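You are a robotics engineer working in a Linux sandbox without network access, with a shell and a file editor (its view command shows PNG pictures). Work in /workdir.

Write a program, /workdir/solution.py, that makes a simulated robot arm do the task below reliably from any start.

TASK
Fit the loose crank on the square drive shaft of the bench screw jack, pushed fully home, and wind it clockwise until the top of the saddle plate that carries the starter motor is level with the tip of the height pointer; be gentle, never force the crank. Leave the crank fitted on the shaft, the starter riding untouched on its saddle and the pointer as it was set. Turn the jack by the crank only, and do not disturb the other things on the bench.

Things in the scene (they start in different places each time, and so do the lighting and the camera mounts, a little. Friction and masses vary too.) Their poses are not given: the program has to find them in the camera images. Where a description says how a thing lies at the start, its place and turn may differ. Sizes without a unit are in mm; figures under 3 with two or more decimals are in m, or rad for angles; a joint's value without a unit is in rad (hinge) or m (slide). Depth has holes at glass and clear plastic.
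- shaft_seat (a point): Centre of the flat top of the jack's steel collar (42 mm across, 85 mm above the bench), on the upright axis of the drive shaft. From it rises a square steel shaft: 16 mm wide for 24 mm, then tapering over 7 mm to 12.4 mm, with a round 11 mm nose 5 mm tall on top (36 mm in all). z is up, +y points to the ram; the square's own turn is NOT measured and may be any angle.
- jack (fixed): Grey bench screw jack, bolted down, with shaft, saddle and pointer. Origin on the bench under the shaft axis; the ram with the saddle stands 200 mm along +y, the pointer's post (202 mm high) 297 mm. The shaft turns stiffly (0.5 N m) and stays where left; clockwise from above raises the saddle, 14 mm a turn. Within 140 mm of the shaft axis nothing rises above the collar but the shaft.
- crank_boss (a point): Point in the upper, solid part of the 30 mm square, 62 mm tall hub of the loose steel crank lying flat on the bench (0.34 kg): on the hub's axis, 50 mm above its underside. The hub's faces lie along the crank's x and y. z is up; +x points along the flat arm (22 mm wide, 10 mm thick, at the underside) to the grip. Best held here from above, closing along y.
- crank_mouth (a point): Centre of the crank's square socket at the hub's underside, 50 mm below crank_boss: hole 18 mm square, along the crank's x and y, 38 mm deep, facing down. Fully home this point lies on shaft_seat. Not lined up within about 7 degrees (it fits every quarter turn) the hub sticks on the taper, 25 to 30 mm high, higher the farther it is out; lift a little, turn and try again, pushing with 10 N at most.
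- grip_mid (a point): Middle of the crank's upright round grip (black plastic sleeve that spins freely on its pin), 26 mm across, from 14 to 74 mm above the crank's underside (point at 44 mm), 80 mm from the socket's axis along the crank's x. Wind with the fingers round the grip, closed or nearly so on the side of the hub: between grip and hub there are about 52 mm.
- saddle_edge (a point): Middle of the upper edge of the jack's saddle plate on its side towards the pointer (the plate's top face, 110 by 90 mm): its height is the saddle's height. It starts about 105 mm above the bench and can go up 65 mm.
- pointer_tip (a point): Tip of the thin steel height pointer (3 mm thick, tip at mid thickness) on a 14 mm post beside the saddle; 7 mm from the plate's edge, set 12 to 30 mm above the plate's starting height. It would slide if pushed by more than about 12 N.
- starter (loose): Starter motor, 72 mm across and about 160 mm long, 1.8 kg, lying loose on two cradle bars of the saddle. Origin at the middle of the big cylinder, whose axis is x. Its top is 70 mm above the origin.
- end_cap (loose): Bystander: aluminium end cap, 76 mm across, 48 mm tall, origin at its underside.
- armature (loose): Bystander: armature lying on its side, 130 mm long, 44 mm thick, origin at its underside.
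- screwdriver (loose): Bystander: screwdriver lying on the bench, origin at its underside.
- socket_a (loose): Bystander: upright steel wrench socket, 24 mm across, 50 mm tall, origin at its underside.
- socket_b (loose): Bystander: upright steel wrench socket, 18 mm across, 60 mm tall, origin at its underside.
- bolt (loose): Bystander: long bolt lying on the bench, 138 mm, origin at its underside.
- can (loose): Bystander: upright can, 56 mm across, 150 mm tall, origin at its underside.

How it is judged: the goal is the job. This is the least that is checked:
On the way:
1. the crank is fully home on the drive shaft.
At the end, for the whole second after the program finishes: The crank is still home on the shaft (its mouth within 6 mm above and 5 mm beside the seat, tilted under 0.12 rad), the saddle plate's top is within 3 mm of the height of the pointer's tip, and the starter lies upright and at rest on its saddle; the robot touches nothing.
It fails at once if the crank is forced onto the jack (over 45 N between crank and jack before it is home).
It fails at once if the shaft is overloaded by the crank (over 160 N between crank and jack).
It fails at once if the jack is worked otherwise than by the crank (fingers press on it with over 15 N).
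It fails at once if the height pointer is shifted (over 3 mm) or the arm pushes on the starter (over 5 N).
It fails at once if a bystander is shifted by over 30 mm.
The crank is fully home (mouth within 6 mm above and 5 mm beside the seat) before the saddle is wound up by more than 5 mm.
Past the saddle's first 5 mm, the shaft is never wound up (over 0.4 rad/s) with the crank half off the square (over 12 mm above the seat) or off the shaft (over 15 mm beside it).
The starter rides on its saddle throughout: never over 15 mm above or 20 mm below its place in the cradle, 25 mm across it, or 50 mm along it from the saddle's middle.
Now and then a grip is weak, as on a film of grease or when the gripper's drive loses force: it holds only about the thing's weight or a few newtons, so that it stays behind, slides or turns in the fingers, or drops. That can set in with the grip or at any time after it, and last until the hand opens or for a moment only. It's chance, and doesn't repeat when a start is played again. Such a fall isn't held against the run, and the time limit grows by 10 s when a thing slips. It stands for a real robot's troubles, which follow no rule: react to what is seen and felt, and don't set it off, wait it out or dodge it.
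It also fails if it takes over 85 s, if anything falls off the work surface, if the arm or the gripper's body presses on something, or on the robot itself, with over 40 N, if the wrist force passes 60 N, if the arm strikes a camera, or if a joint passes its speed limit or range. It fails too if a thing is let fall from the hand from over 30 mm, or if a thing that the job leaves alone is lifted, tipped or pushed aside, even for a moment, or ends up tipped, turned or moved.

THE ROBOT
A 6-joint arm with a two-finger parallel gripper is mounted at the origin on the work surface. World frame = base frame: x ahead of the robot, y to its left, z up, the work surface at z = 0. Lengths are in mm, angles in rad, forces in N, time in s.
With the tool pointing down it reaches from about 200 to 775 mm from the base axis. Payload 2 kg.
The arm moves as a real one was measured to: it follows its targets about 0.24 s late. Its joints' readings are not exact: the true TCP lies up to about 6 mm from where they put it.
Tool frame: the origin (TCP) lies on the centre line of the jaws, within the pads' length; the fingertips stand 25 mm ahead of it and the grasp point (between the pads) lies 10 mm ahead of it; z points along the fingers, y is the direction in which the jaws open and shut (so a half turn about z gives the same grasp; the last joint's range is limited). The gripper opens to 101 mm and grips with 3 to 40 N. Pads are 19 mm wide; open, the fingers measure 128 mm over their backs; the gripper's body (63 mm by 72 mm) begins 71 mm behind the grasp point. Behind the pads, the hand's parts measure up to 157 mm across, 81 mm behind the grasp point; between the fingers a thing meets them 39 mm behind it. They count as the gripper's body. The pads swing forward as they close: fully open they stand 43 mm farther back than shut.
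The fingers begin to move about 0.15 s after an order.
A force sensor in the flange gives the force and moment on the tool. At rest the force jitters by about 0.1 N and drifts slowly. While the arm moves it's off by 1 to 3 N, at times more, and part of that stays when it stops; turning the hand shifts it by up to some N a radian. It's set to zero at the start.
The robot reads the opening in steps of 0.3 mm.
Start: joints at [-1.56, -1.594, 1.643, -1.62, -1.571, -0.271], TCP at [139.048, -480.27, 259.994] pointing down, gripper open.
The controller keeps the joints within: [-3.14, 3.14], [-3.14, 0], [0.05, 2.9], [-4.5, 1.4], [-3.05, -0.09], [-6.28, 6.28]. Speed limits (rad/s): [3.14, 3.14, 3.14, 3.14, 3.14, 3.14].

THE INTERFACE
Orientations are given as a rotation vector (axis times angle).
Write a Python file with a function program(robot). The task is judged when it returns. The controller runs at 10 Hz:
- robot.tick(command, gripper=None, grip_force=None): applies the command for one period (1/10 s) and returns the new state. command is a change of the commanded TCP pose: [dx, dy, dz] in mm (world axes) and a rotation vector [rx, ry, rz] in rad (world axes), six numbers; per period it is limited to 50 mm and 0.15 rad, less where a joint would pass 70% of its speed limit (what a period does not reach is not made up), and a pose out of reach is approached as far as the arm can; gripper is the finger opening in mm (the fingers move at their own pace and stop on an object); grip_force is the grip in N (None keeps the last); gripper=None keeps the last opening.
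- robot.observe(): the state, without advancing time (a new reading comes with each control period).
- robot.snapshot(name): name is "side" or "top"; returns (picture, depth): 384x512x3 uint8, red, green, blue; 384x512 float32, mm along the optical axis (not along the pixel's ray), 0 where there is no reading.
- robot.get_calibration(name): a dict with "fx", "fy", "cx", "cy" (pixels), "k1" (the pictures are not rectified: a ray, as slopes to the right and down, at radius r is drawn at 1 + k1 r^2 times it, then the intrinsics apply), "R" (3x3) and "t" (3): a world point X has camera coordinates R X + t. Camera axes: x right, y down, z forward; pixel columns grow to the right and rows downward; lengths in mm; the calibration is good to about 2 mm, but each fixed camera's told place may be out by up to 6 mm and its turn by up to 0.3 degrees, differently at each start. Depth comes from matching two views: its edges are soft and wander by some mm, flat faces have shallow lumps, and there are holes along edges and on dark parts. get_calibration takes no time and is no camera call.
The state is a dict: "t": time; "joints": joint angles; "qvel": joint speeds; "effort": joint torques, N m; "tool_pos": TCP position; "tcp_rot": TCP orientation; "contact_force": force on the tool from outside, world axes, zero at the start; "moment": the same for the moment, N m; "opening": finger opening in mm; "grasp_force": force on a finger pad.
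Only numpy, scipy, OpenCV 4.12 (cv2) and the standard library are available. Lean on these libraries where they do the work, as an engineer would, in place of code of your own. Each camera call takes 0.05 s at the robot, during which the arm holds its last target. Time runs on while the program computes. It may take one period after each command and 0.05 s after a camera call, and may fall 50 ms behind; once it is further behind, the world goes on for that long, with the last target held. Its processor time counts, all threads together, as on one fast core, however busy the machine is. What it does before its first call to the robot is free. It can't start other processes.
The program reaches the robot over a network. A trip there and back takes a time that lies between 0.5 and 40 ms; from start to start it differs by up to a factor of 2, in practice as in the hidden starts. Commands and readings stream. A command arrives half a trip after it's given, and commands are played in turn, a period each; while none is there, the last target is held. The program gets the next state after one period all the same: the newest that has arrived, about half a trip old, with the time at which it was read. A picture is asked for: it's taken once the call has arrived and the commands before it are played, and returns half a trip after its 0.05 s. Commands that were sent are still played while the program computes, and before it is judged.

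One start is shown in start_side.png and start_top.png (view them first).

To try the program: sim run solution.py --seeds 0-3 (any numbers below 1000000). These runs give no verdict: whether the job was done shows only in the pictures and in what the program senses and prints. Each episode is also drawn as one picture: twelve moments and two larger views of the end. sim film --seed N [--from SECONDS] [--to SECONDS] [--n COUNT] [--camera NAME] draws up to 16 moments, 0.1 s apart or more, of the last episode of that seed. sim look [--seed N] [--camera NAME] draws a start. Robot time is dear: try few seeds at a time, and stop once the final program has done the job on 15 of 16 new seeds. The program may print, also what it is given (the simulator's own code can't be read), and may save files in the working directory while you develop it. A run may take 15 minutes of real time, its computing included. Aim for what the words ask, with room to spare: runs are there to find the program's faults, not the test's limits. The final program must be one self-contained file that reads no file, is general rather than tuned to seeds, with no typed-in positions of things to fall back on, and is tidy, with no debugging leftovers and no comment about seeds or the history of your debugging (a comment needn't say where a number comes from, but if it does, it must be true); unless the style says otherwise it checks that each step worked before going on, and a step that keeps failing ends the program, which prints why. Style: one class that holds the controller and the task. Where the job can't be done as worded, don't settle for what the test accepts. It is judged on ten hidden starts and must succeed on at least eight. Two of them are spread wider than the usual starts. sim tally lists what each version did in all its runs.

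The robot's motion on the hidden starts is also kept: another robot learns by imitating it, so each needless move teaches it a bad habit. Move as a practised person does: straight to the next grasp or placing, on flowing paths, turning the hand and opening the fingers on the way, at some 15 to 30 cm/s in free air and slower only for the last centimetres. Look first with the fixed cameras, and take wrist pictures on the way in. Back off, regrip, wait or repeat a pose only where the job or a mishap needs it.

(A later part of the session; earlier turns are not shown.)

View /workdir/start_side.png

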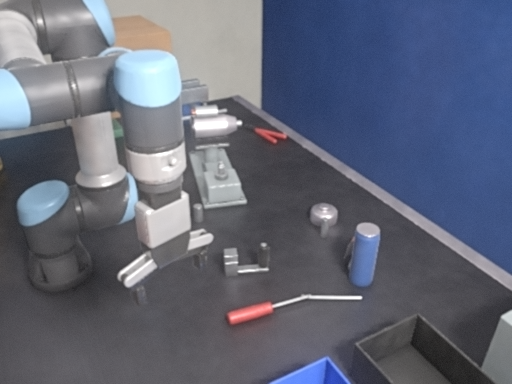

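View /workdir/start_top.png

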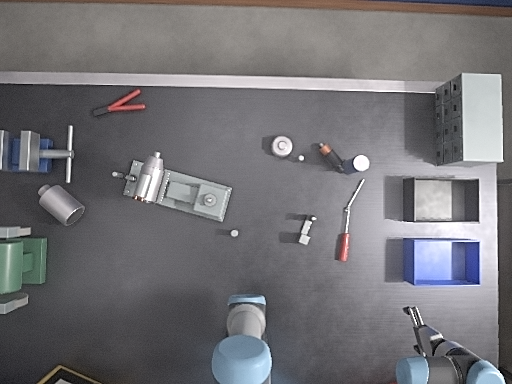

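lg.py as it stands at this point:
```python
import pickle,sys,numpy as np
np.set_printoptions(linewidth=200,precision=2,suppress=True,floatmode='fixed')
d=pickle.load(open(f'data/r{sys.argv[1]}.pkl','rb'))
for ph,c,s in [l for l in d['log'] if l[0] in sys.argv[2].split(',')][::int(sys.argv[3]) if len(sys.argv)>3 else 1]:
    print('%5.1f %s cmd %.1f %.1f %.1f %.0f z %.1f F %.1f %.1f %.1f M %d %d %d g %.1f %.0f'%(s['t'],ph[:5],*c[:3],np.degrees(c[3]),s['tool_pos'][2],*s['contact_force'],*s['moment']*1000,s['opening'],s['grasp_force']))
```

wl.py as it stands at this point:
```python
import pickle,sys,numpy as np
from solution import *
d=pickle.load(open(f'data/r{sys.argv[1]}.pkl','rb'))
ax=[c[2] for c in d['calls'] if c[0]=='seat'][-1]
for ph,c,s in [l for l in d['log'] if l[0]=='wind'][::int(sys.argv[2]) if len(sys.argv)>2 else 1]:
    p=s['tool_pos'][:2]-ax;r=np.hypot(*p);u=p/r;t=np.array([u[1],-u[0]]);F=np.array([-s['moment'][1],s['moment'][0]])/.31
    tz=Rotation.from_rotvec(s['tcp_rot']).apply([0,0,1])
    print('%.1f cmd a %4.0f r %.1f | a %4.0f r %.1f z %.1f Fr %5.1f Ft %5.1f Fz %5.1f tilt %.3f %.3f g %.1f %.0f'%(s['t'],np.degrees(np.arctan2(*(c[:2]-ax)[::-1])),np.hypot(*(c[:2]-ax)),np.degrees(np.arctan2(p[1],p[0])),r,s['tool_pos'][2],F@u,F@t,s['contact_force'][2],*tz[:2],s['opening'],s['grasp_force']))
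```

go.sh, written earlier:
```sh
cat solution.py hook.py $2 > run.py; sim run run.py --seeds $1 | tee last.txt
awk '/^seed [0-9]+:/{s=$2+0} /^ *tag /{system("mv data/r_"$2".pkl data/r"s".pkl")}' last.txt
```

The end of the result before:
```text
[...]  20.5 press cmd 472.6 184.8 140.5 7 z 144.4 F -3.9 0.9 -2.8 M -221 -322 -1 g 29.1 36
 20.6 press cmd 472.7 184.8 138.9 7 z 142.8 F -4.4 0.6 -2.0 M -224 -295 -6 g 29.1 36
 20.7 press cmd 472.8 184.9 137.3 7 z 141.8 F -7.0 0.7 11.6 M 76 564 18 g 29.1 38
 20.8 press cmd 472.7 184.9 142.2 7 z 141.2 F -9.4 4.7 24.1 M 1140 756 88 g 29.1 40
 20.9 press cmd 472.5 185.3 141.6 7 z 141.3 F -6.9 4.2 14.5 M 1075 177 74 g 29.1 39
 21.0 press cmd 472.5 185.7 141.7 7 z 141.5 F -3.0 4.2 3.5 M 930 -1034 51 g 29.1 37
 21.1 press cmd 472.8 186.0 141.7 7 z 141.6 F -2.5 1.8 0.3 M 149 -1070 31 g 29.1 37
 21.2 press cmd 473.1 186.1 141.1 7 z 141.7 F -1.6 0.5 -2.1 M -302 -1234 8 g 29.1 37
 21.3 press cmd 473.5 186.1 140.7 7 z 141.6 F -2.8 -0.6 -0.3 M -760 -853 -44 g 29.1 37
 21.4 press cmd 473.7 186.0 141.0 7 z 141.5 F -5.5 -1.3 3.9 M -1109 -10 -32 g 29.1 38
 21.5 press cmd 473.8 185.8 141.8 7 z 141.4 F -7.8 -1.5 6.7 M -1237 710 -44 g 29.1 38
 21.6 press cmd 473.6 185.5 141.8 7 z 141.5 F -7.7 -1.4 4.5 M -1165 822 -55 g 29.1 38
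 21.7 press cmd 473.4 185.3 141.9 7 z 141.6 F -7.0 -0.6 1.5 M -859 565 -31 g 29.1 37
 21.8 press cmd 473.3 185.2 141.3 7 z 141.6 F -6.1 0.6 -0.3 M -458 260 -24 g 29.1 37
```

```bash
cd /workdir; python3 lg.py 1 seat | head -24; python3 lg.py 3 close_on; python3 lg.py 3 press 2; python3 wl.py 3 2; cp data/r1.pkl data/r1b.pkl
cat > x1.py <<'E'
def tweak(job,rec):
    def seat():
        job.shift=job.sight_wrist();job.sight_held_crank();held=np.array([2,-56,0.]);job.axis=np.array([476.5,186]);job.weight=job.feel()[2]
        job.glide(job.held_pose(held,np.radians(-62),38),70);job.hold(3)
        for a in (-62,-50,-32,-14,-2,3,12):
            y=np.radians(a)
            if a!=-62: job.glide(job.held_pose(held,job.target[3],32.5),40);job.glide(job.held_pose(held,y,32.5));job.hold(2)
            if job.press(held,y)<4: return y
    job.seat=seat
E
bash go.sh 1 x1.py; python3 lg.py 1 press | head -130
```

```text
 12.7 seat cmd 471.3 186.3 167.8 -11 z 168.4 F -5.7 1.1 0.6 M -680 -235 -17 g 29.1 36
 12.8 seat cmd 471.4 186.2 167.2 -12 z 168.3 F -6.2 1.8 0.6 M -491 -152 -5 g 29.1 36
 12.9 seat cmd 471.5 186.3 167.2 -15 z 167.9 F -5.7 1.8 -0.1 M -473 -173 -18 g 29.1 36
 13.0 seat cmd 471.6 186.5 167.2 -19 z 167.6 F -4.9 2.4 0.2 M -349 -227 6 g 29.1 36
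 13.1 seat cmd 471.8 186.8 167.2 -24 z 167.5 F -5.7 2.7 -0.3 M -282 -201 30 g 29.1 37
 13.2 seat cmd 472.0 187.1 167.2 -30 z 167.4 F -7.0 3.2 0.5 M -90 -19 106 g 29.1 37
 13.3 seat cmd 472.2 187.4 167.2 -37 z 167.4 F -5.7 5.1 0.5 M 219 135 129 g 29.1 37
 13.4 seat cmd 472.4 187.7 167.2 -43 z 167.4 F -6.4 5.5 1.9 M 569 241 170 g 29.1 37
 13.5 seat cmd 472.6 188.0 167.2 -48 z 167.4 F -6.9 6.2 2.7 M 932 244 164 g 29.1 37
 13.6 seat cmd 472.8 188.2 167.2 -52 z 167.5 F -6.6 7.4 3.0 M 1239 132 181 g 29.1 37
 13.7 seat cmd 472.8 188.3 167.2 -55 z 167.5 F -4.8 8.9 2.0 M 1504 -49 178 g 29.1 37
 13.8 seat cmd 472.9 188.4 167.2 -56 z 167.4 F -4.4 9.8 0.7 M 1654 -247 168 g 29.1 37
 13.9 seat cmd 472.9 188.4 167.2 -56 z 167.4 F -4.6 10.6 -0.9 M 1747 -367 178 g 29.1 37
 14.3 seat cmd 472.9 188.4 167.1 -56 z 167.2 F -4.3 10.3 1.5 M 1767 -433 165 g 29.1 37
 14.4 seat cmd 472.8 188.3 167.2 -55 z 167.2 F -4.5 10.6 0.8 M 1785 -487 167 g 29.1 37
 14.5 seat cmd 472.7 188.2 167.2 -52 z 167.2 F -4.3 11.0 -0.8 M 1780 -593 173 g 29.1 37
 14.6 seat cmd 472.5 187.9 167.2 -47 z 167.3 F -3.5 10.9 -1.3 M 1698 -744 133 g 29.1 37
 14.7 seat cmd 472.3 187.7 167.2 -42 z 167.3 F -2.7 9.7 -1.4 M 1627 -965 102 g 29.1 37
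 14.8 seat cmd 472.1 187.4 167.2 -36 z 167.4 F -3.2 9.7 -0.7 M 1505 -766 71 g 29.1 37
 14.9 seat cmd 471.9 187.1 167.2 -30 z 167.4 F -4.6 8.3 1.7 M 1278 -500 26 g 29.1 37
 15.0 seat cmd 471.7 186.9 167.2 -25 z 167.5 F -5.7 6.2 1.4 M 964 -256 -1 g 29.1 37
 15.1 seat cmd 471.6 186.8 167.2 -22 z 167.5 F -5.5 6.7 2.4 M 628 -110 -4 g 29.1 37
 15.2 seat cmd 471.5 186.7 167.2 -21 z 167.5 F -6.3 5.0 1.7 M 330 -71 -13 g 29.1 37
 15.3 seat cmd 471.5 186.7 167.2 -21 z 167.5 F -5.8 4.8 1.0 M 124 -97 -17 g 29.1 37
  5.3 close cmd 445.7 -212.4 56.0 -20 z 66.0 F -0.8 -0.2 -1.6 M 1 15 -12 g 55.9 0
  5.4 close cmd 445.7 -212.4 56.0 -20 z 60.9 F -0.4 -0.5 -0.5 M -20 14 -14 g 55.6 0
  5.5 close cmd 445.7 -212.4 56.0 -20 z 58.2 F -1.0 -0.2 -0.4 M -9 15 -3 g 45.9 0
  5.6 close cmd 445.7 -212.4 56.0 -20 z 57.0 F -0.6 0.2 -0.6 M -16 1 -5 g 41.7 0
  5.7 close cmd 445.7 -212.4 56.0 -20 z 56.4 F -0.8 0.0 -0.5 M -11 11 -6 g 38.4 0
  5.8 close cmd 445.7 -212.4 56.0 -20 z 56.2 F -0.4 -0.1 -0.3 M 2 5 -9 g 36.5 0
  5.9 close cmd 445.7 -212.4 56.0 -20 z 56.1 F -0.5 0.3 -0.5 M -11 1 0 g 34.6 0
  6.0 close cmd 445.7 -212.4 56.0 -20 z 56.0 F -0.6 0.2 -0.3 M -14 10 0 g 32.9 0
  6.1 close cmd 445.7 -212.4 56.0 -20 z 56.0 F -0.7 0.1 -0.7 M -1 -4 1 g 31.7 0
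  6.2 close cmd 445.7 -212.4 56.0 -20 z 56.1 F -2.5 -0.8 4.5 M -413 657 -104 g 30.4 6
  6.3 close cmd 445.7 -212.4 56.0 -20 z 56.2 F -4.7 0.1 10.4 M 44 1316 -192 g 29.7 22
  6.4 close cmd 445.7 -212.4 56.0 -20 z 56.3 F -3.5 -0.0 6.8 M -4 973 -140 g 29.4 34
 17.9 close cmd 632.0 -35.6 148.5 -20 z 147.2 F -0.7 0.4 -0.9 M -28 -51 -6 g 55.9 0
 18.0 close cmd 632.0 -35.6 148.5 -20 z 147.8 F -1.1 -1.1 -0.3 M -38 -49 -8 g 55.6 0
 18.1 close cmd 632.0 -35.6 148.5 -20 z 148.2 F -0.7 -0.9 -0.1 M -33 -22 -6 g 43.6 0
 18.2 close cmd 632.0 -35.6 148.5 -20 z 148.3 F -0.5 -0.5 -0.3 M -24 -9 1 g 37.5 0
 18.3 close cmd 632.0 -35.6 148.5 -20 z 148.4 F -0.6 0.2 -0.2 M -15 -6 -12 g 34.6 0
 18.4 close cmd 632.0 -35.6 148.5 -20 z 148.5 F -0.6 -0.4 -0.4 M -24 3 -7 g 32.6 0
 18.5 close cmd 632.0 -35.6 148.5 -20 z 148.5 F -0.6 -0.8 -0.4 M -174 60 -2 g 30.7 0
 18.6 close cmd 632.0 -35.8 148.5 -20 z 148.5 F -0.9 -1.1 -0.5 M -220 90 -9 g 29.1 0
 18.7 close cmd 631.9 -36.0 148.5 -20 z 148.5 F -0.8 -0.8 -0.4 M -276 74 -7 g 27.5 0
 18.8 close cmd 631.8 -36.2 148.5 -20 z 148.5 F -0.5 -0.7 -0.2 M -205 9 -1 g 26.2 2
 18.9 close cmd 631.8 -36.2 148.5 -20 z 148.6 F -0.2 -0.6 0.1 M -130 -211 2 g 25.2 14
 19.0 close cmd 631.8 -36.2 148.5 -20 z 148.7 F 0.0 -0.4 1.1 M -62 -276 -6 g 24.2 33
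  9.5 press cmd 556.6 -6.7 180.5 -20 z 186.3 F -1.3 -0.1 -3.0 M 14 78 0 g 29.1 36
  9.7 press cmd 556.6 -6.7 180.5 -20 z 181.5 F -1.0 -0.4 -3.5 M 17 81 -2 g 29.1 36
  9.9 press cmd 556.6 -6.7 179.6 -20 z 180.4 F -1.4 -0.3 -3.3 M 14 80 -6 g 29.1 36
 10.1 press cmd 556.6 -6.7 179.0 -20 z 179.7 F -1.4 0.1 -3.4 M 15 85 0 g 29.1 36
 10.3 press cmd 556.6 -6.7 178.2 -20 z 178.9 F -1.2 -0.3 -3.9 M 8 97 -13 g 29.1 36
 10.5 press cmd 556.6 -6.7 177.4 -20 z 178.2 F -1.5 0.2 -3.6 M 23 103 -10 g 29.1 36
 10.7 press cmd 556.6 -6.7 176.6 -20 z 177.3 F -0.9 -0.1 -4.3 M 11 94 -7 g 29.1 36
 10.9 press cmd 556.6 -6.7 175.8 -20 z 176.5 F -1.2 0.1 -3.4 M 12 84 -6 g 29.1 36
 11.1 press cmd 556.6 -6.7 175.0 -20 z 175.8 F -0.8 0.1 -3.9 M 13 90 -5 g 29.1 36
 11.3 press cmd 556.6 -6.7 174.3 -20 z 175.0 F -1.2 0.0 -4.2 M 17 101 -3 g 29.1 36
 11.5 press cmd 556.6 -6.7 173.4 -20 z 174.2 F -1.7 0.3 -4.1 M 16 100 -8 g 29.1 36
 11.7 press cmd 556.6 -6.7 172.6 -20 z 173.3 F -1.4 0.1 -4.3 M 10 89 -7 g 29.1 36
 11.9 press cmd 556.6 -6.7 171.7 -20 z 172.5 F -0.7 0.3 -4.2 M 23 81 2 g 29.1 36
 12.1 press cmd 556.6 -6.7 170.9 -20 z 171.7 F -0.9 0.3 -4.1 M 13 81 -5 g 29.1 36
 12.3 press cmd 556.6 -6.7 170.2 -20 z 170.9 F -0.9 -0.2 -4.0 M 16 91 0 g 29.1 36
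 12.5 press cmd 556.6 -6.7 169.3 -20 z 170.1 F -1.5 0.3 -3.8 M 19 100 -8 g 29.1 36
 12.7 press cmd 556.6 -6.7 168.5 -20 z 169.3 F -1.3 -0.0 -4.1 M 3 95 0 g 29.1 36
 12.9 press cmd 556.6 -6.7 167.8 -20 z 168.5 F -1.1 0.5 -4.1 M 11 83 -6 g 29.1 36
 13.1 press cmd 556.6 -6.7 166.9 -20 z 167.7 F -1.1 -0.1 -3.5 M -19 6 -11 g 29.1 36
 13.3 press cmd 556.6 -6.7 166.2 -20 z 167.0 F -1.2 -0.1 -3.4 M -75 -83 -6 g 29.1 36
 13.5 press cmd 556.6 -6.7 165.6 -20 z 166.3 F -0.6 -0.3 -3.1 M -202 -111 8 g 29.1 36
 13.7 press cmd 556.7 -6.8 165.1 -20 z 165.7 F -0.6 -0.9 -2.1 M -340 -109 4 g 29.1 36
 13.9 press cmd 556.8 -7.0 164.8 -20 z 165.2 F -0.9 -0.9 -1.5 M -448 -69 4 g 29.1 36
 14.1 press cmd 556.9 -7.2 164.4 -20 z 164.8 F -1.2 -0.4 -1.5 M -379 -24 1 g 29.1 36
 14.3 press cmd 556.9 -7.4 163.7 -20 z 164.4 F -0.7 -0.4 -2.6 M -379 -114 11 g 29.1 36
 14.5 press cmd 557.0 -7.6 160.5 -20 z 163.5 F -1.2 -0.3 -3.0 M -277 -74 3 g 29.1 36
 14.7 press cmd 557.1 -7.7 157.3 -20 z 161.2 F -1.4 0.0 -2.9 M -185 -40 1 g 29.1 36
 14.9 press cmd 557.1 -7.8 154.1 -20 z 158.1 F -1.4 -0.4 -3.3 M -80 4 0 g 29.1 36
 15.1 press cmd 557.1 -7.8 150.9 -20 z 154.9 F -1.1 -0.0 -3.4 M -30 45 -11 g 29.1 36
 15.3 press cmd 557.1 -7.8 147.7 -20 z 151.7 F -1.0 0.1 -3.9 M 0 74 -11 g 29.1 36
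 15.5 press cmd 557.1 -7.8 144.5 -20 z 148.5 F -0.7 -0.5 -4.0 M -1 79 -3 g 29.1 36
 15.7 press cmd 557.1 -7.8 144.5 -20 z 145.6 F 0.1 -0.3 -3.7 M -3 56 -6 g 29.1 36
 15.9 press cmd 557.1 -7.8 143.7 -20 z 144.5 F -0.8 -0.3 -3.1 M -4 77 1 g 29.1 36
 16.1 press cmd 557.1 -7.8 143.0 -20 z 143.8 F -1.0 -0.5 -3.7 M 3 92 -9 g 29.1 36
 16.3 press cmd 557.1 -7.8 142.4 -20 z 143.0 F -0.9 -0.3 -3.4 M -1 82 -7 g 29.1 36
 16.5 press cmd 557.1 -7.8 141.6 -20 z 142.3 F -1.4 -0.2 -3.6 M 7 83 -2 g 29.1 36
 16.7 press cmd 557.1 -7.8 140.8 -20 z 141.5 F -1.6 -0.3 -4.0 M 1 91 -14 g 29.1 36
19.1 cmd a  -21 r 80.0 | a  -21 r 80.1 z 148.7 Fr   0.3 Ft  -0.3 Fz   0.8 tilt 0.001 -0.000 g 24.2 35
19.3 cmd a  -25 r 80.3 | a  -21 r 80.2 z 148.7 Fr   0.2 Ft  -0.7 Fz   0.9 tilt 0.001 -0.000 g 24.2 35
19.5 cmd a  -36 r 81.3 | a  -24 r 80.1 z 148.6 Fr  -1.0 Ft  -2.6 Fz   0.8 tilt 0.000 0.001 g 24.2 35
19.7 cmd a  -54 r 82.1 | a  -32 r 80.0 z 148.8 Fr  -3.4 Ft -10.4 Fz   3.0 tilt 0.001 0.003 g 24.2 35
19.9 cmd a  -74 r 81.9 | a  -48 r 80.0 z 149.0 Fr  -3.6 Ft -10.5 Fz   4.3 tilt 0.002 0.002 g 24.2 35
20.1 cmd a  -93 r 81.6 | a  -66 r 80.0 z 149.6 Fr  -2.4 Ft -10.3 Fz   5.3 tilt 0.004 0.001 g 24.2 36
20.3 cmd a -112 r 81.6 | a  -85 r 80.1 z 150.2 Fr   1.2 Ft  -9.8 Fz   7.4 tilt 0.005 -0.001 g 24.2 36
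20.5 cmd a -132 r 82.0 | a -104 r 80.4 z 150.6 Fr   7.4 Ft  -9.5 Fz  10.3 tilt 0.005 -0.003 g 24.2 37
20.7 cmd a -151 r 83.1 | a -124 r 80.9 z 150.8 Fr  13.5 Ft  -9.5 Fz  11.5 tilt 0.004 -0.005 g 24.2 37
20.9 cmd a -170 r 84.8 | a -143 r 81.7 z 150.7 Fr  18.5 Ft  -9.6 Fz  16.0 tilt 0.001 -0.006 g 24.2 38
21.1 cmd a  171 r 86.4 | a -163 r 82.7 z 150.4 Fr  18.0 Ft  -9.3 Fz  15.3 tilt -0.001 -0.005 g 24.2 37
21.3 cmd a  153 r 87.4 | a  178 r 83.5 z 150.5 Fr   9.7 Ft  -9.0 Fz   8.1 tilt -0.001 -0.003 g 24.2 37
21.5 cmd a  134 r 87.2 | a  160 r 83.9 z 150.8 Fr  -1.0 Ft  -9.1 Fz   2.9 tilt 0.000 -0.003 g 24.2 36
21.7 cmd a  116 r 85.5 | a  141 r 83.7 z 151.0 Fr  -4.8 Ft  -9.4 Fz   2.7 tilt 0.000 -0.003 g 24.2 36
21.9 cmd a   97 r 83.3 | a  123 r 82.7 z 151.1 Fr  -2.2 Ft  -9.4 Fz   5.0 tilt -0.001 -0.002 g 24.2 36
22.1 cmd a   78 r 81.2 | a  104 r 81.5 z 151.2 Fr   1.4 Ft  -9.0 Fz   6.8 tilt -0.001 -0.001 g 24.2 37
22.3 cmd a   58 r 79.5 | a   85 r 80.1 z 151.4 Fr   4.4 Ft  -8.4 Fz   8.4 tilt -0.001 0.001 g 24.2 37
22.5 cmd a   38 r 78.4 | a   66 r 79.0 z 151.5 Fr   7.1 Ft  -8.0 Fz   6.9 tilt 0.000 0.002 g 24.2 37
22.7 cmd a   18 r 78.1 | a   46 r 78.1 z 151.6 Fr   9.6 Ft  -8.0 Fz   5.0 tilt 0.001 0.003 g 24.2 36
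22.9 cmd a   -2 r 78.4 | a   26 r 77.5 z 151.6 Fr  10.4 Ft  -8.3 Fz   3.3 tilt 0.002 0.003 g 24.2 36
23.1 cmd a  -19 r 78.3 | a    6 r 77.3 z 151.6 Fr   8.7 Ft  -8.5 Fz   1.9 tilt 0.003 0.002 g 24.2 36
23.3 cmd a  -26 r 78.1 | a  -11 r 77.5 z 151.5 Fr   6.0 Ft  -8.4 Fz   0.8 tilt 0.003 0.002 g 24.2 36
23.5 cmd a  -28 r 78.4 | a  -22 r 77.9 z 151.3 Fr   2.7 Ft  -8.2 Fz  -0.4 tilt 0.002 0.002 g 24.2 36
23.7 cmd a  -28 r 78.4 | a  -26 r 78.2 z 151.2 Fr   0.5 Ft  -8.1 Fz   0.1 tilt 0.001 0.002 g 24.2 36
seed 1: ran (45.44 s, 0.33 s of it while the program computed)
  peaks (forces smoothed over 0.04 s; joint_speed as a share of its limit): {'wrist_N': 22.67, 'joint_speed': 0.5}
  printed:
    1.6-1.7 find_jack [475.07 190.3    0.27] 
    1.7-1.7 measure_rise 14.0 
    1.7-1.8 find_crank [ 583.06 -182.17    0.53] 
    4.6-4.6 sight_wrist [-1.96  6.68  5.61] 
    5.3-6.4 close_on True [ 584.52 -188.01]
    1.8-6.4 pick True 
    6.4-9.2 carry None 
    9.2-9.3 sight_wrist [-1.02  1.86  0.07] 
    9.3-9.6 sight_held_crank (array([ 1.17, -2.4 ]), array([  1.13, -51.95,   0.05]), np.float64(0.954233409610984)) 
    11.1-15.2 press 25.10514361522422 (array([476.38, 184.54]), -62)
    16.1-17.9 press 27.17201446302417 (array([476.61, 184.39]), -50)
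    18.9-20.6 press 27.956729242848667 (array([477.16, 184.11]), -32)
    21.6-23.8 press 26.60117496894435 (array([477.8 , 184.01]), -14)
    24.8-27.9 press 22.991596228613503 (array([478.25, 184.07]), -2)
    28.9-35.6 press 2.9483003139978337 (array([478.22, 184.58]), 3)
    35.6-36.0 let_go None 
    36.6-37.9 close_on True [558.05 189.95]
    37.9-42.5 wind None (array([476.97, 186.29]), 3)
    42.5-42.9 let_go None 
    tag 12.03
seed 1 drawn, picture: /workdir/pics/film_15_1.png
1 run
 11.2 press cmd 475.6 187.8 177.9 -62 z 178.8 F -5.2 6.2 -3.8 M 71 60 60 g 29.1 36
 11.2 press cmd 475.6 187.8 177.6 -62 z 178.5 F -5.4 6.1 -3.2 M 78 62 74 g 29.1 36
 11.3 press cmd 475.6 187.8 177.3 -62 z 178.0 F -5.1 6.3 -3.5 M 79 80 63 g 29.1 36
 11.4 press cmd 475.6 187.8 176.8 -62 z 177.6 F -5.1 5.9 -3.2 M 83 74 62 g 29.1 36
 11.6 press cmd 475.6 187.8 176.5 -62 z 177.2 F -5.0 6.1 -2.9 M 92 69 66 g 29.1 36
 11.7 press cmd 475.6 187.8 176.1 -62 z 176.8 F -5.2 5.9 -3.3 M 90 73 68 g 29.1 36
 11.8 press cmd 475.6 187.8 175.6 -62 z 176.4 F -5.2 6.3 -3.5 M 86 68 68 g 29.1 36
 11.8 press cmd 475.6 187.8 175.2 -62 z 176.0 F -5.6 5.7 -3.0 M 79 67 73 g 29.1 36
 11.9 press cmd 475.6 187.8 174.9 -62 z 175.6 F -5.3 5.7 -3.2 M 80 67 63 g 29.1 36
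 12.1 press cmd 475.6 187.8 174.4 -62 z 175.2 F -5.2 5.7 -3.2 M 91 80 72 g 29.1 36
 12.2 press cmd 475.6 187.8 174.0 -62 z 174.8 F -5.3 5.9 -3.3 M 87 73 72 g 29.1 36
 12.2 press cmd 475.6 187.8 173.6 -62 z 174.4 F -5.3 6.3 -3.0 M 89 66 66 g 29.1 36
 12.3 press cmd 475.6 187.8 173.2 -62 z 173.9 F -5.2 5.8 -3.0 M 85 73 73 g 29.1 36
 12.4 press cmd 475.6 187.8 172.8 -62 z 173.5 F -5.5 6.0 -2.5 M 94 74 68 g 29.1 36
 12.6 press cmd 475.6 187.8 172.5 -62 z 173.1 F -5.4 6.3 -2.3 M 93 68 72 g 29.1 36
 12.7 press cmd 475.6 187.8 172.2 -62 z 172.8 F -5.7 6.8 -2.1 M 100 81 69 g 29.1 36
 12.8 press cmd 475.6 187.8 171.9 -62 z 172.4 F -6.1 6.4 -2.4 M 102 73 73 g 29.1 36
 12.8 press cmd 475.6 187.8 171.5 -62 z 172.1 F -5.4 6.7 -2.6 M 83 68 75 g 29.1 36
 12.9 press cmd 475.6 187.8 171.1 -62 z 171.7 F -5.5 6.6 -2.4 M 59 56 61 g 29.1 36
 13.1 press cmd 475.6 187.8 170.8 -62 z 171.4 F -5.6 6.1 -2.4 M 31 45 69 g 29.1 36
 13.2 press cmd 475.6 187.8 170.4 -62 z 171.0 F -5.6 6.0 -2.4 M 1 21 58 g 29.1 36
 13.2 press cmd 475.6 187.8 170.0 -62 z 170.7 F -5.1 6.3 -2.3 M -31 15 72 g 29.1 36
 13.3 press cmd 475.6 187.8 169.7 -62 z 170.3 F -4.9 6.0 -2.2 M -74 -18 60 g 29.1 36
 13.4 press cmd 475.6 187.7 169.4 -62 z 170.0 F -5.0 5.5 -1.9 M -107 -34 52 g 29.1 36
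 13.6 press cmd 475.6 187.7 169.1 -62 z 169.7 F -4.8 5.9 -1.9 M -172 -48 58 g 29.1 36
 13.7 press cmd 475.6 187.7 168.8 -62 z 169.4 F -4.7 5.7 -2.1 M -225 -58 58 g 29.1 36
 13.8 press cmd 475.6 187.6 168.5 -62 z 169.1 F -4.8 5.6 -1.8 M -275 -57 58 g 29.1 36
 13.8 press cmd 475.7 187.5 168.2 -62 z 168.8 F -4.8 5.8 -2.2 M -337 -43 47 g 29.1 36
 13.9 press cmd 475.7 187.4 167.9 -62 z 168.5 F -5.4 5.6 -1.9 M -370 -8 67 g 29.1 36
 14.1 press cmd 475.7 187.3 167.7 -62 z 168.2 F -5.1 5.4 -1.3 M -383 32 55 g 29.1 36
 14.2 press cmd 475.7 187.2 167.5 -62 z 167.9 F -5.2 5.3 -1.2 M -402 78 51 g 29.1 36
 14.2 press cmd 475.7 187.1 167.2 -62 z 167.7 F -5.4 5.3 -0.7 M -412 114 37 g 29.1 36
 14.3 press cmd 475.7 187.0 167.0 -62 z 167.4 F -5.8 5.2 -0.9 M -402 155 50 g 29.1 36
 14.4 press cmd 475.7 186.9 166.8 -62 z 167.2 F -6.5 5.4 -1.2 M -396 178 60 g 29.1 36
 14.6 press cmd 475.7 186.8 166.5 -62 z 167.0 F -6.1 5.5 -1.2 M -386 198 50 g 29.1 36
 14.7 press cmd 475.6 186.7 166.2 -62 z 166.8 F -5.9 5.4 -0.7 M -351 213 51 g 29.1 36
 14.8 press cmd 475.6 186.6 166.1 -62 z 166.5 F -5.8 5.4 -0.3 M -316 240 43 g 29.1 36
 14.8 press cmd 475.6 186.5 166.0 -62 z 166.3 F -6.1 5.9 0.5 M -239 263 44 g 29.1 37
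 14.9 press cmd 475.5 186.4 165.9 -62 z 166.2 F -6.2 6.0 0.7 M -188 261 56 g 29.1 37
 15.1 press cmd 475.5 186.4 165.9 -62 z 166.1 F -6.3 6.3 1.0 M -115 239 56 g 29.1 37
 15.2 press cmd 475.5 186.3 165.8 -62 z 166.0 F -6.2 5.8 1.2 M -64 207 53 g 29.1 37
 16.2 press cmd 475.1 186.1 171.9 -50 z 173.1 F -6.2 6.0 -3.6 M 71 86 58 g 29.1 36
 16.4 press cmd 475.1 186.1 171.9 -50 z 172.8 F -6.2 5.3 -3.5 M 60 78 58 g 29.1 36
 16.4 press cmd 475.1 186.1 171.6 -50 z 172.2 F -5.8 5.6 -3.4 M 66 83 58 g 29.1 36
 16.6 press cmd 475.1 186.1 171.0 -50 z 171.8 F -6.3 5.8 -3.4 M 67 78 59 g 29.1 36
 16.6 press cmd 475.1 186.1 170.6 -50 z 171.4 F -6.1 5.8 -3.0 M 47 60 51 g 29.1 36
 16.8 press cmd 475.1 186.1 170.3 -50 z 171.0 F -6.4 5.6 -2.5 M 15 44 61 g 29.1 36
 16.9 press cmd 475.1 186.1 170.0 -50 z 170.6 F -6.0 5.5 -2.8 M -5 -8 63 g 29.1 36
 16.9 press cmd 475.1 186.1 169.6 -50 z 170.3 F -6.2 5.2 -2.4 M -28 -43 65 g 29.1 36
 17.1 press cmd 475.1 186.1 169.3 -50 z 170.0 F -5.7 5.2 -2.1 M -36 -91 52 g 29.1 36
 17.1 press cmd 475.1 186.1 169.0 -50 z 169.6 F -5.4 5.7 -2.0 M -42 -140 59 g 29.1 36
 17.2 press cmd 475.1 186.0 168.7 -50 z 169.4 F -5.5 5.6 -1.8 M -55 -173 51 g 29.1 37
 17.4 press cmd 475.2 186.0 168.5 -50 z 169.1 F -5.3 5.4 -1.9 M -67 -182 50 g 29.1 37
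 17.4 press cmd 475.2 186.0 168.2 -50 z 168.8 F -5.4 5.6 -0.7 M -76 -169 48 g 29.1 37
 17.6 press cmd 475.3 186.0 168.2 -50 z 168.6 F -5.5 5.4 -0.5 M -83 -127 40 g 29.1 37
 17.6 press cmd 475.3 186.0 168.0 -50 z 168.4 F -5.8 5.2 0.0 M -87 -66 42 g 29.1 37
 17.8 press cmd 475.3 185.9 167.9 -50 z 168.3 F -5.7 5.5 0.8 M -93 -3 36 g 29.1 37
 17.9 press cmd 475.3 185.9 167.9 -50 z 168.2 F -5.7 5.8 1.3 M -78 58 36 g 29.1 37
 17.9 press cmd 475.3 185.9 167.9 -50 z 168.1 F -6.1 5.8 1.4 M -65 80 39 g 29.1 37
 19.1 press cmd 474.9 185.5 171.9 -32 z 173.1 F -6.3 4.5 -4.0 M 33 89 36 g 29.1 36
 19.1 press cmd 474.9 185.5 171.9 -32 z 172.8 F -6.6 3.8 -3.9 M 47 101 41 g 29.1 36
 19.2 press cmd 474.9 185.5 171.6 -32 z 172.2 F -6.0 4.0 -2.5 M 38 107 28 g 29.1 36
 19.4 press cmd 474.9 185.5 171.2 -32 z 171.9 F -6.0 4.5 -2.7 M 31 132 16 g 29.1 36
 19.4 press cmd 474.9 185.5 170.8 -32 z 171.6 F -6.1 3.7 -1.9 M 24 158 40 g 29.1 37
 19.6 press cmd 474.9 185.5 170.7 -32 z 171.2 F -5.2 3.8 -3.0 M -94 -192 36 g 29.1 36
 19.6 press cmd 475.0 185.4 170.1 -32 z 170.9 F -5.5 3.8 -2.2 M -103 -203 32 g 29.1 36
 19.8 press cmd 475.0 185.4 170.0 -32 z 170.6 F -5.8 3.4 -2.1 M -124 -238 40 g 29.1 37
 19.9 press cmd 475.1 185.4 169.7 -32 z 170.3 F -5.6 3.4 -1.9 M -134 -279 32 g 29.1 37
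 19.9 press cmd 475.2 185.3 169.4 -32 z 170.1 F -5.5 3.6 -1.5 M -122 -265 44 g 29.1 37
 20.1 press cmd 475.3 185.3 169.3 -32 z 169.8 F -5.9 3.6 -1.2 M -113 -243 39 g 29.1 37
 20.1 press cmd 475.3 185.3 169.1 -32 z 169.6 F -6.0 3.7 -0.9 M -100 -201 33 g 29.1 37
 20.2 press cmd 475.4 185.2 168.9 -32 z 169.4 F -5.9 3.7 -0.4 M -95 -136 46 g 29.1 37
 20.4 press cmd 475.4 185.2 168.8 -32 z 169.2 F -6.1 3.7 -0.1 M -101 -67 39 g 29.1 37
 20.4 press cmd 475.5 185.2 168.7 -32 z 169.1 F -6.1 4.0 0.2 M -77 15 34 g 29.1 37
 20.6 press cmd 475.5 185.2 168.6 -32 z 169.0 F -6.3 3.7 1.0 M -76 77 28 g 29.1 37
 20.6 press cmd 475.5 185.2 168.7 -32 z 168.9 F -6.4 3.5 1.4 M -71 113 37 g 29.1 37
 21.8 press cmd 475.2 184.6 171.9 -14 z 173.1 F -6.3 3.1 -3.4 M 13 116 5 g 29.1 36
 21.9 press cmd 475.2 184.6 171.9 -14 z 172.8 F -6.2 3.3 -2.9 M 23 117 1 g 29.1 36
 21.9 press cmd 475.2 184.6 171.7 -14 z 172.2 F -6.7 3.0 -3.6 M 0 113 25 g 29.1 36
 22.1 press cmd 475.2 184.6 171.0 -14 z 171.9 F -6.2 2.7 -3.5 M -12 36 13 g 29.1 36
 22.1 press cmd 475.2 184.6 170.7 -14 z 171.5 F -6.2 3.1 -3.2 M -10 3 10 g 29.1 36
 22.2 press cmd 475.2 184.6 170.4 -14 z 171.1 F -5.7 2.9 -2.9 M -24 -35 9 g 29.1 36
 22.4 press cmd 475.2 184.6 170.0 -14 z 170.7 F -5.9 2.7 -2.3 M -24 -89 0 g 29.1 36
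 22.4 press cmd 475.3 184.6 169.8 -14 z 170.4 F -5.8 2.8 -2.6 M -55 -111 16 g 29.1 36
 22.6 press cmd 475.3 184.6 169.4 -14 z 170.0 F -5.8 2.9 -2.2 M -60 -156 18 g 29.1 36
 22.6 press cmd 475.3 184.6 169.1 -14 z 169.7 F -6.0 2.9 -1.9 M -45 -201 6 g 29.1 36
 22.8 press cmd 475.4 184.6 168.8 -14 z 169.4 F -5.3 3.1 -2.0 M -55 -230 0 g 29.1 36
 22.9 press cmd 475.5 184.5 168.5 -14 z 169.1 F -5.1 3.0 -1.9 M -37 -253 -2 g 29.1 37
 22.9 press cmd 475.5 184.5 168.3 -14 z 168.9 F -5.0 3.6 -1.1 M -18 -263 6 g 29.1 37
 23.1 press cmd 475.6 184.5 168.2 -14 z 168.6 F -5.6 3.8 -1.3 M -2 -256 8 g 29.1 37
 23.1 press cmd 475.7 184.5 167.8 -14 z 168.4 F -5.9 3.5 -0.7 M 2 -233 8 g 29.1 37
 23.2 press cmd 475.8 184.5 167.7 -14 z 168.2 F -5.6 3.3 -0.5 M 4 -189 17 g 29.1 37
 23.4 press cmd 475.8 184.5 167.6 -14 z 168.0 F -5.9 3.3 0.0 M -4 -128 17 g 29.1 37
 23.4 press cmd 475.8 184.5 167.5 -14 z 167.8 F -5.9 3.6 0.4 M -12 -68 11 g 29.1 37
 23.6 press cmd 475.9 184.5 167.4 -14 z 167.7 F -6.0 3.5 0.9 M -5 3 5 g 29.1 37
 23.6 press cmd 475.9 184.5 167.4 -14 z 167.6 F -6.4 3.3 1.1 M -24 47 17 g 29.1 37
 23.8 press cmd 475.9 184.5 167.3 -14 z 167.5 F -6.2 3.4 1.3 M -15 87 17 g 29.1 37
 24.9 press cmd 475.8 184.1 171.9 -2 z 173.1 F -5.9 1.9 -3.1 M -3 107 8 g 29.1 36
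 24.9 press cmd 475.8 184.1 171.9 -2 z 172.8 F -5.8 2.6 -4.0 M -11 98 -3 g 29.1 36
 25.1 press cmd 475.8 184.1 171.6 -2 z 172.2 F -6.2 2.2 -3.5 M -7 111 -7 g 29.1 36
 25.1 press cmd 475.8 184.1 171.0 -2 z 171.8 F -5.7 2.4 -3.2 M -8 109 -12 g 29.1 36
 25.2 press cmd 475.8 184.1 170.7 -2 z 171.4 F -6.0 2.7 -2.9 M -4 122 -11 g 29.1 36
 25.4 press cmd 475.8 184.1 170.3 -2 z 171.0 F -6.1 2.4 -3.3 M -1 111 -8 g 29.1 36
 25.4 press cmd 475.8 184.1 169.8 -2 z 170.6 F -6.0 2.3 -3.2 M -20 122 -9 g 29.1 36
 25.6 press cmd 475.8 184.1 169.4 -2 z 170.2 F -6.0 2.2 -3.9 M -8 109 -3 g 29.1 36
 25.6 press cmd 475.8 184.1 169.0 -2 z 169.8 F -6.0 2.4 -3.5 M -2 108 -5 g 29.1 36
 25.8 press cmd 475.8 184.1 168.6 -2 z 169.3 F -5.6 2.5 -3.4 M -6 96 2 g 29.1 36
 25.9 press cmd 475.8 184.1 168.2 -2 z 168.9 F -5.4 2.8 -3.2 M -1 65 -5 g 29.1 36
 25.9 press cmd 475.8 184.1 167.8 -2 z 168.5 F -5.5 2.8 -2.8 M -14 35 -15 g 29.1 36
 26.1 press cmd 475.8 184.1 167.5 -2 z 168.1 F -5.1 2.0 -2.9 M -16 -12 9 g 29.1 36
 26.1 press cmd 475.8 184.1 167.1 -2 z 167.8 F -5.8 2.1 -3.2 M -14 -64 1 g 29.1 36
 26.2 press cmd 475.8 184.1 166.6 -2 z 167.4 F -5.2 2.2 -3.2 M -16 -117 1 g 29.1 36
 26.4 press cmd 475.9 184.1 166.3 -2 z 167.1 F -5.1 2.0 -2.8 M -13 -161 -9 g 29.1 36
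 26.4 press cmd 475.9 184.1 166.0 -2 z 166.7 F -5.5 2.0 -2.6 M 0 -198 -5 g 29.1 36
 26.6 press cmd 476.0 184.1 165.7 -2 z 166.4 F -5.3 1.8 -2.5 M 12 -236 1 g 29.1 36
 26.6 press cmd 476.0 184.1 165.4 -2 z 166.0 F -5.2 2.0 -1.6 M 45 -235 -1 g 29.1 37
 26.8 press cmd 476.1 184.1 165.2 -2 z 165.8 F -5.5 2.0 -1.6 M 66 -232 8 g 29.1 37
 26.9 press cmd 476.2 184.1 164.9 -2 z 165.5 F -5.6 2.2 -0.8 M 81 -171 13 g 29.1 37
 26.9 press cmd 476.2 184.1 164.9 -2 z 165.3 F -5.6 2.4 -0.7 M 87 -96 12 g 29.1 37
 27.1 press cmd 476.2 184.1 164.6 -2 z 165.1 F -6.1 2.4 -0.0 M 65 18 11 g 29.1 37
 27.1 press cmd 476.2 184.1 164.6 -2 z 164.9 F -5.8 1.8 -0.7 M 64 -42 26 g 29.1 37
 27.2 press cmd 476.3 184.1 164.3 -2 z 164.7 F -6.1 2.0 0.0 M 43 38 26 g 29.1 37
 27.4 press cmd 476.3 184.1 164.2 -2 z 164.6 F -6.3 1.9 0.7 M 29 95 28 g 29.1 37
 27.4 press cmd 476.3 184.1 164.3 -2 z 164.5 F -6.3 2.2 0.1 M 20 151 40 g 29.1 37
 27.6 press cmd 476.3 184.1 164.0 -2 z 164.4 F -6.2 2.1 -0.3 M 97 88 28 g 29.1 37
 27.6 press cmd 476.3 184.1 163.8 -2 z 164.2 F -6.4 2.2 0.2 M 96 142 37 g 29.1 37
 27.8 press cmd 476.3 184.1 163.8 -2 z 164.1 F -6.5 2.5 0.8 M 111 158 45 g 29.1 37
 27.9 press cmd 476.3 184.1 163.8 -2 z 164.0 F -6.6 2.7 1.2 M 115 203 50 g 29.1 37
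 27.9 press cmd 476.3 184.1 163.7 -2 z 163.9 F -6.7 2.6 1.2 M 117 224 38 g 29.1 37
 28.9 press cmd 476.3 184.0 171.8 3 z 173.1 F -5.9 2.5 -4.0 M -9 93 -8 g 29.1 37
```

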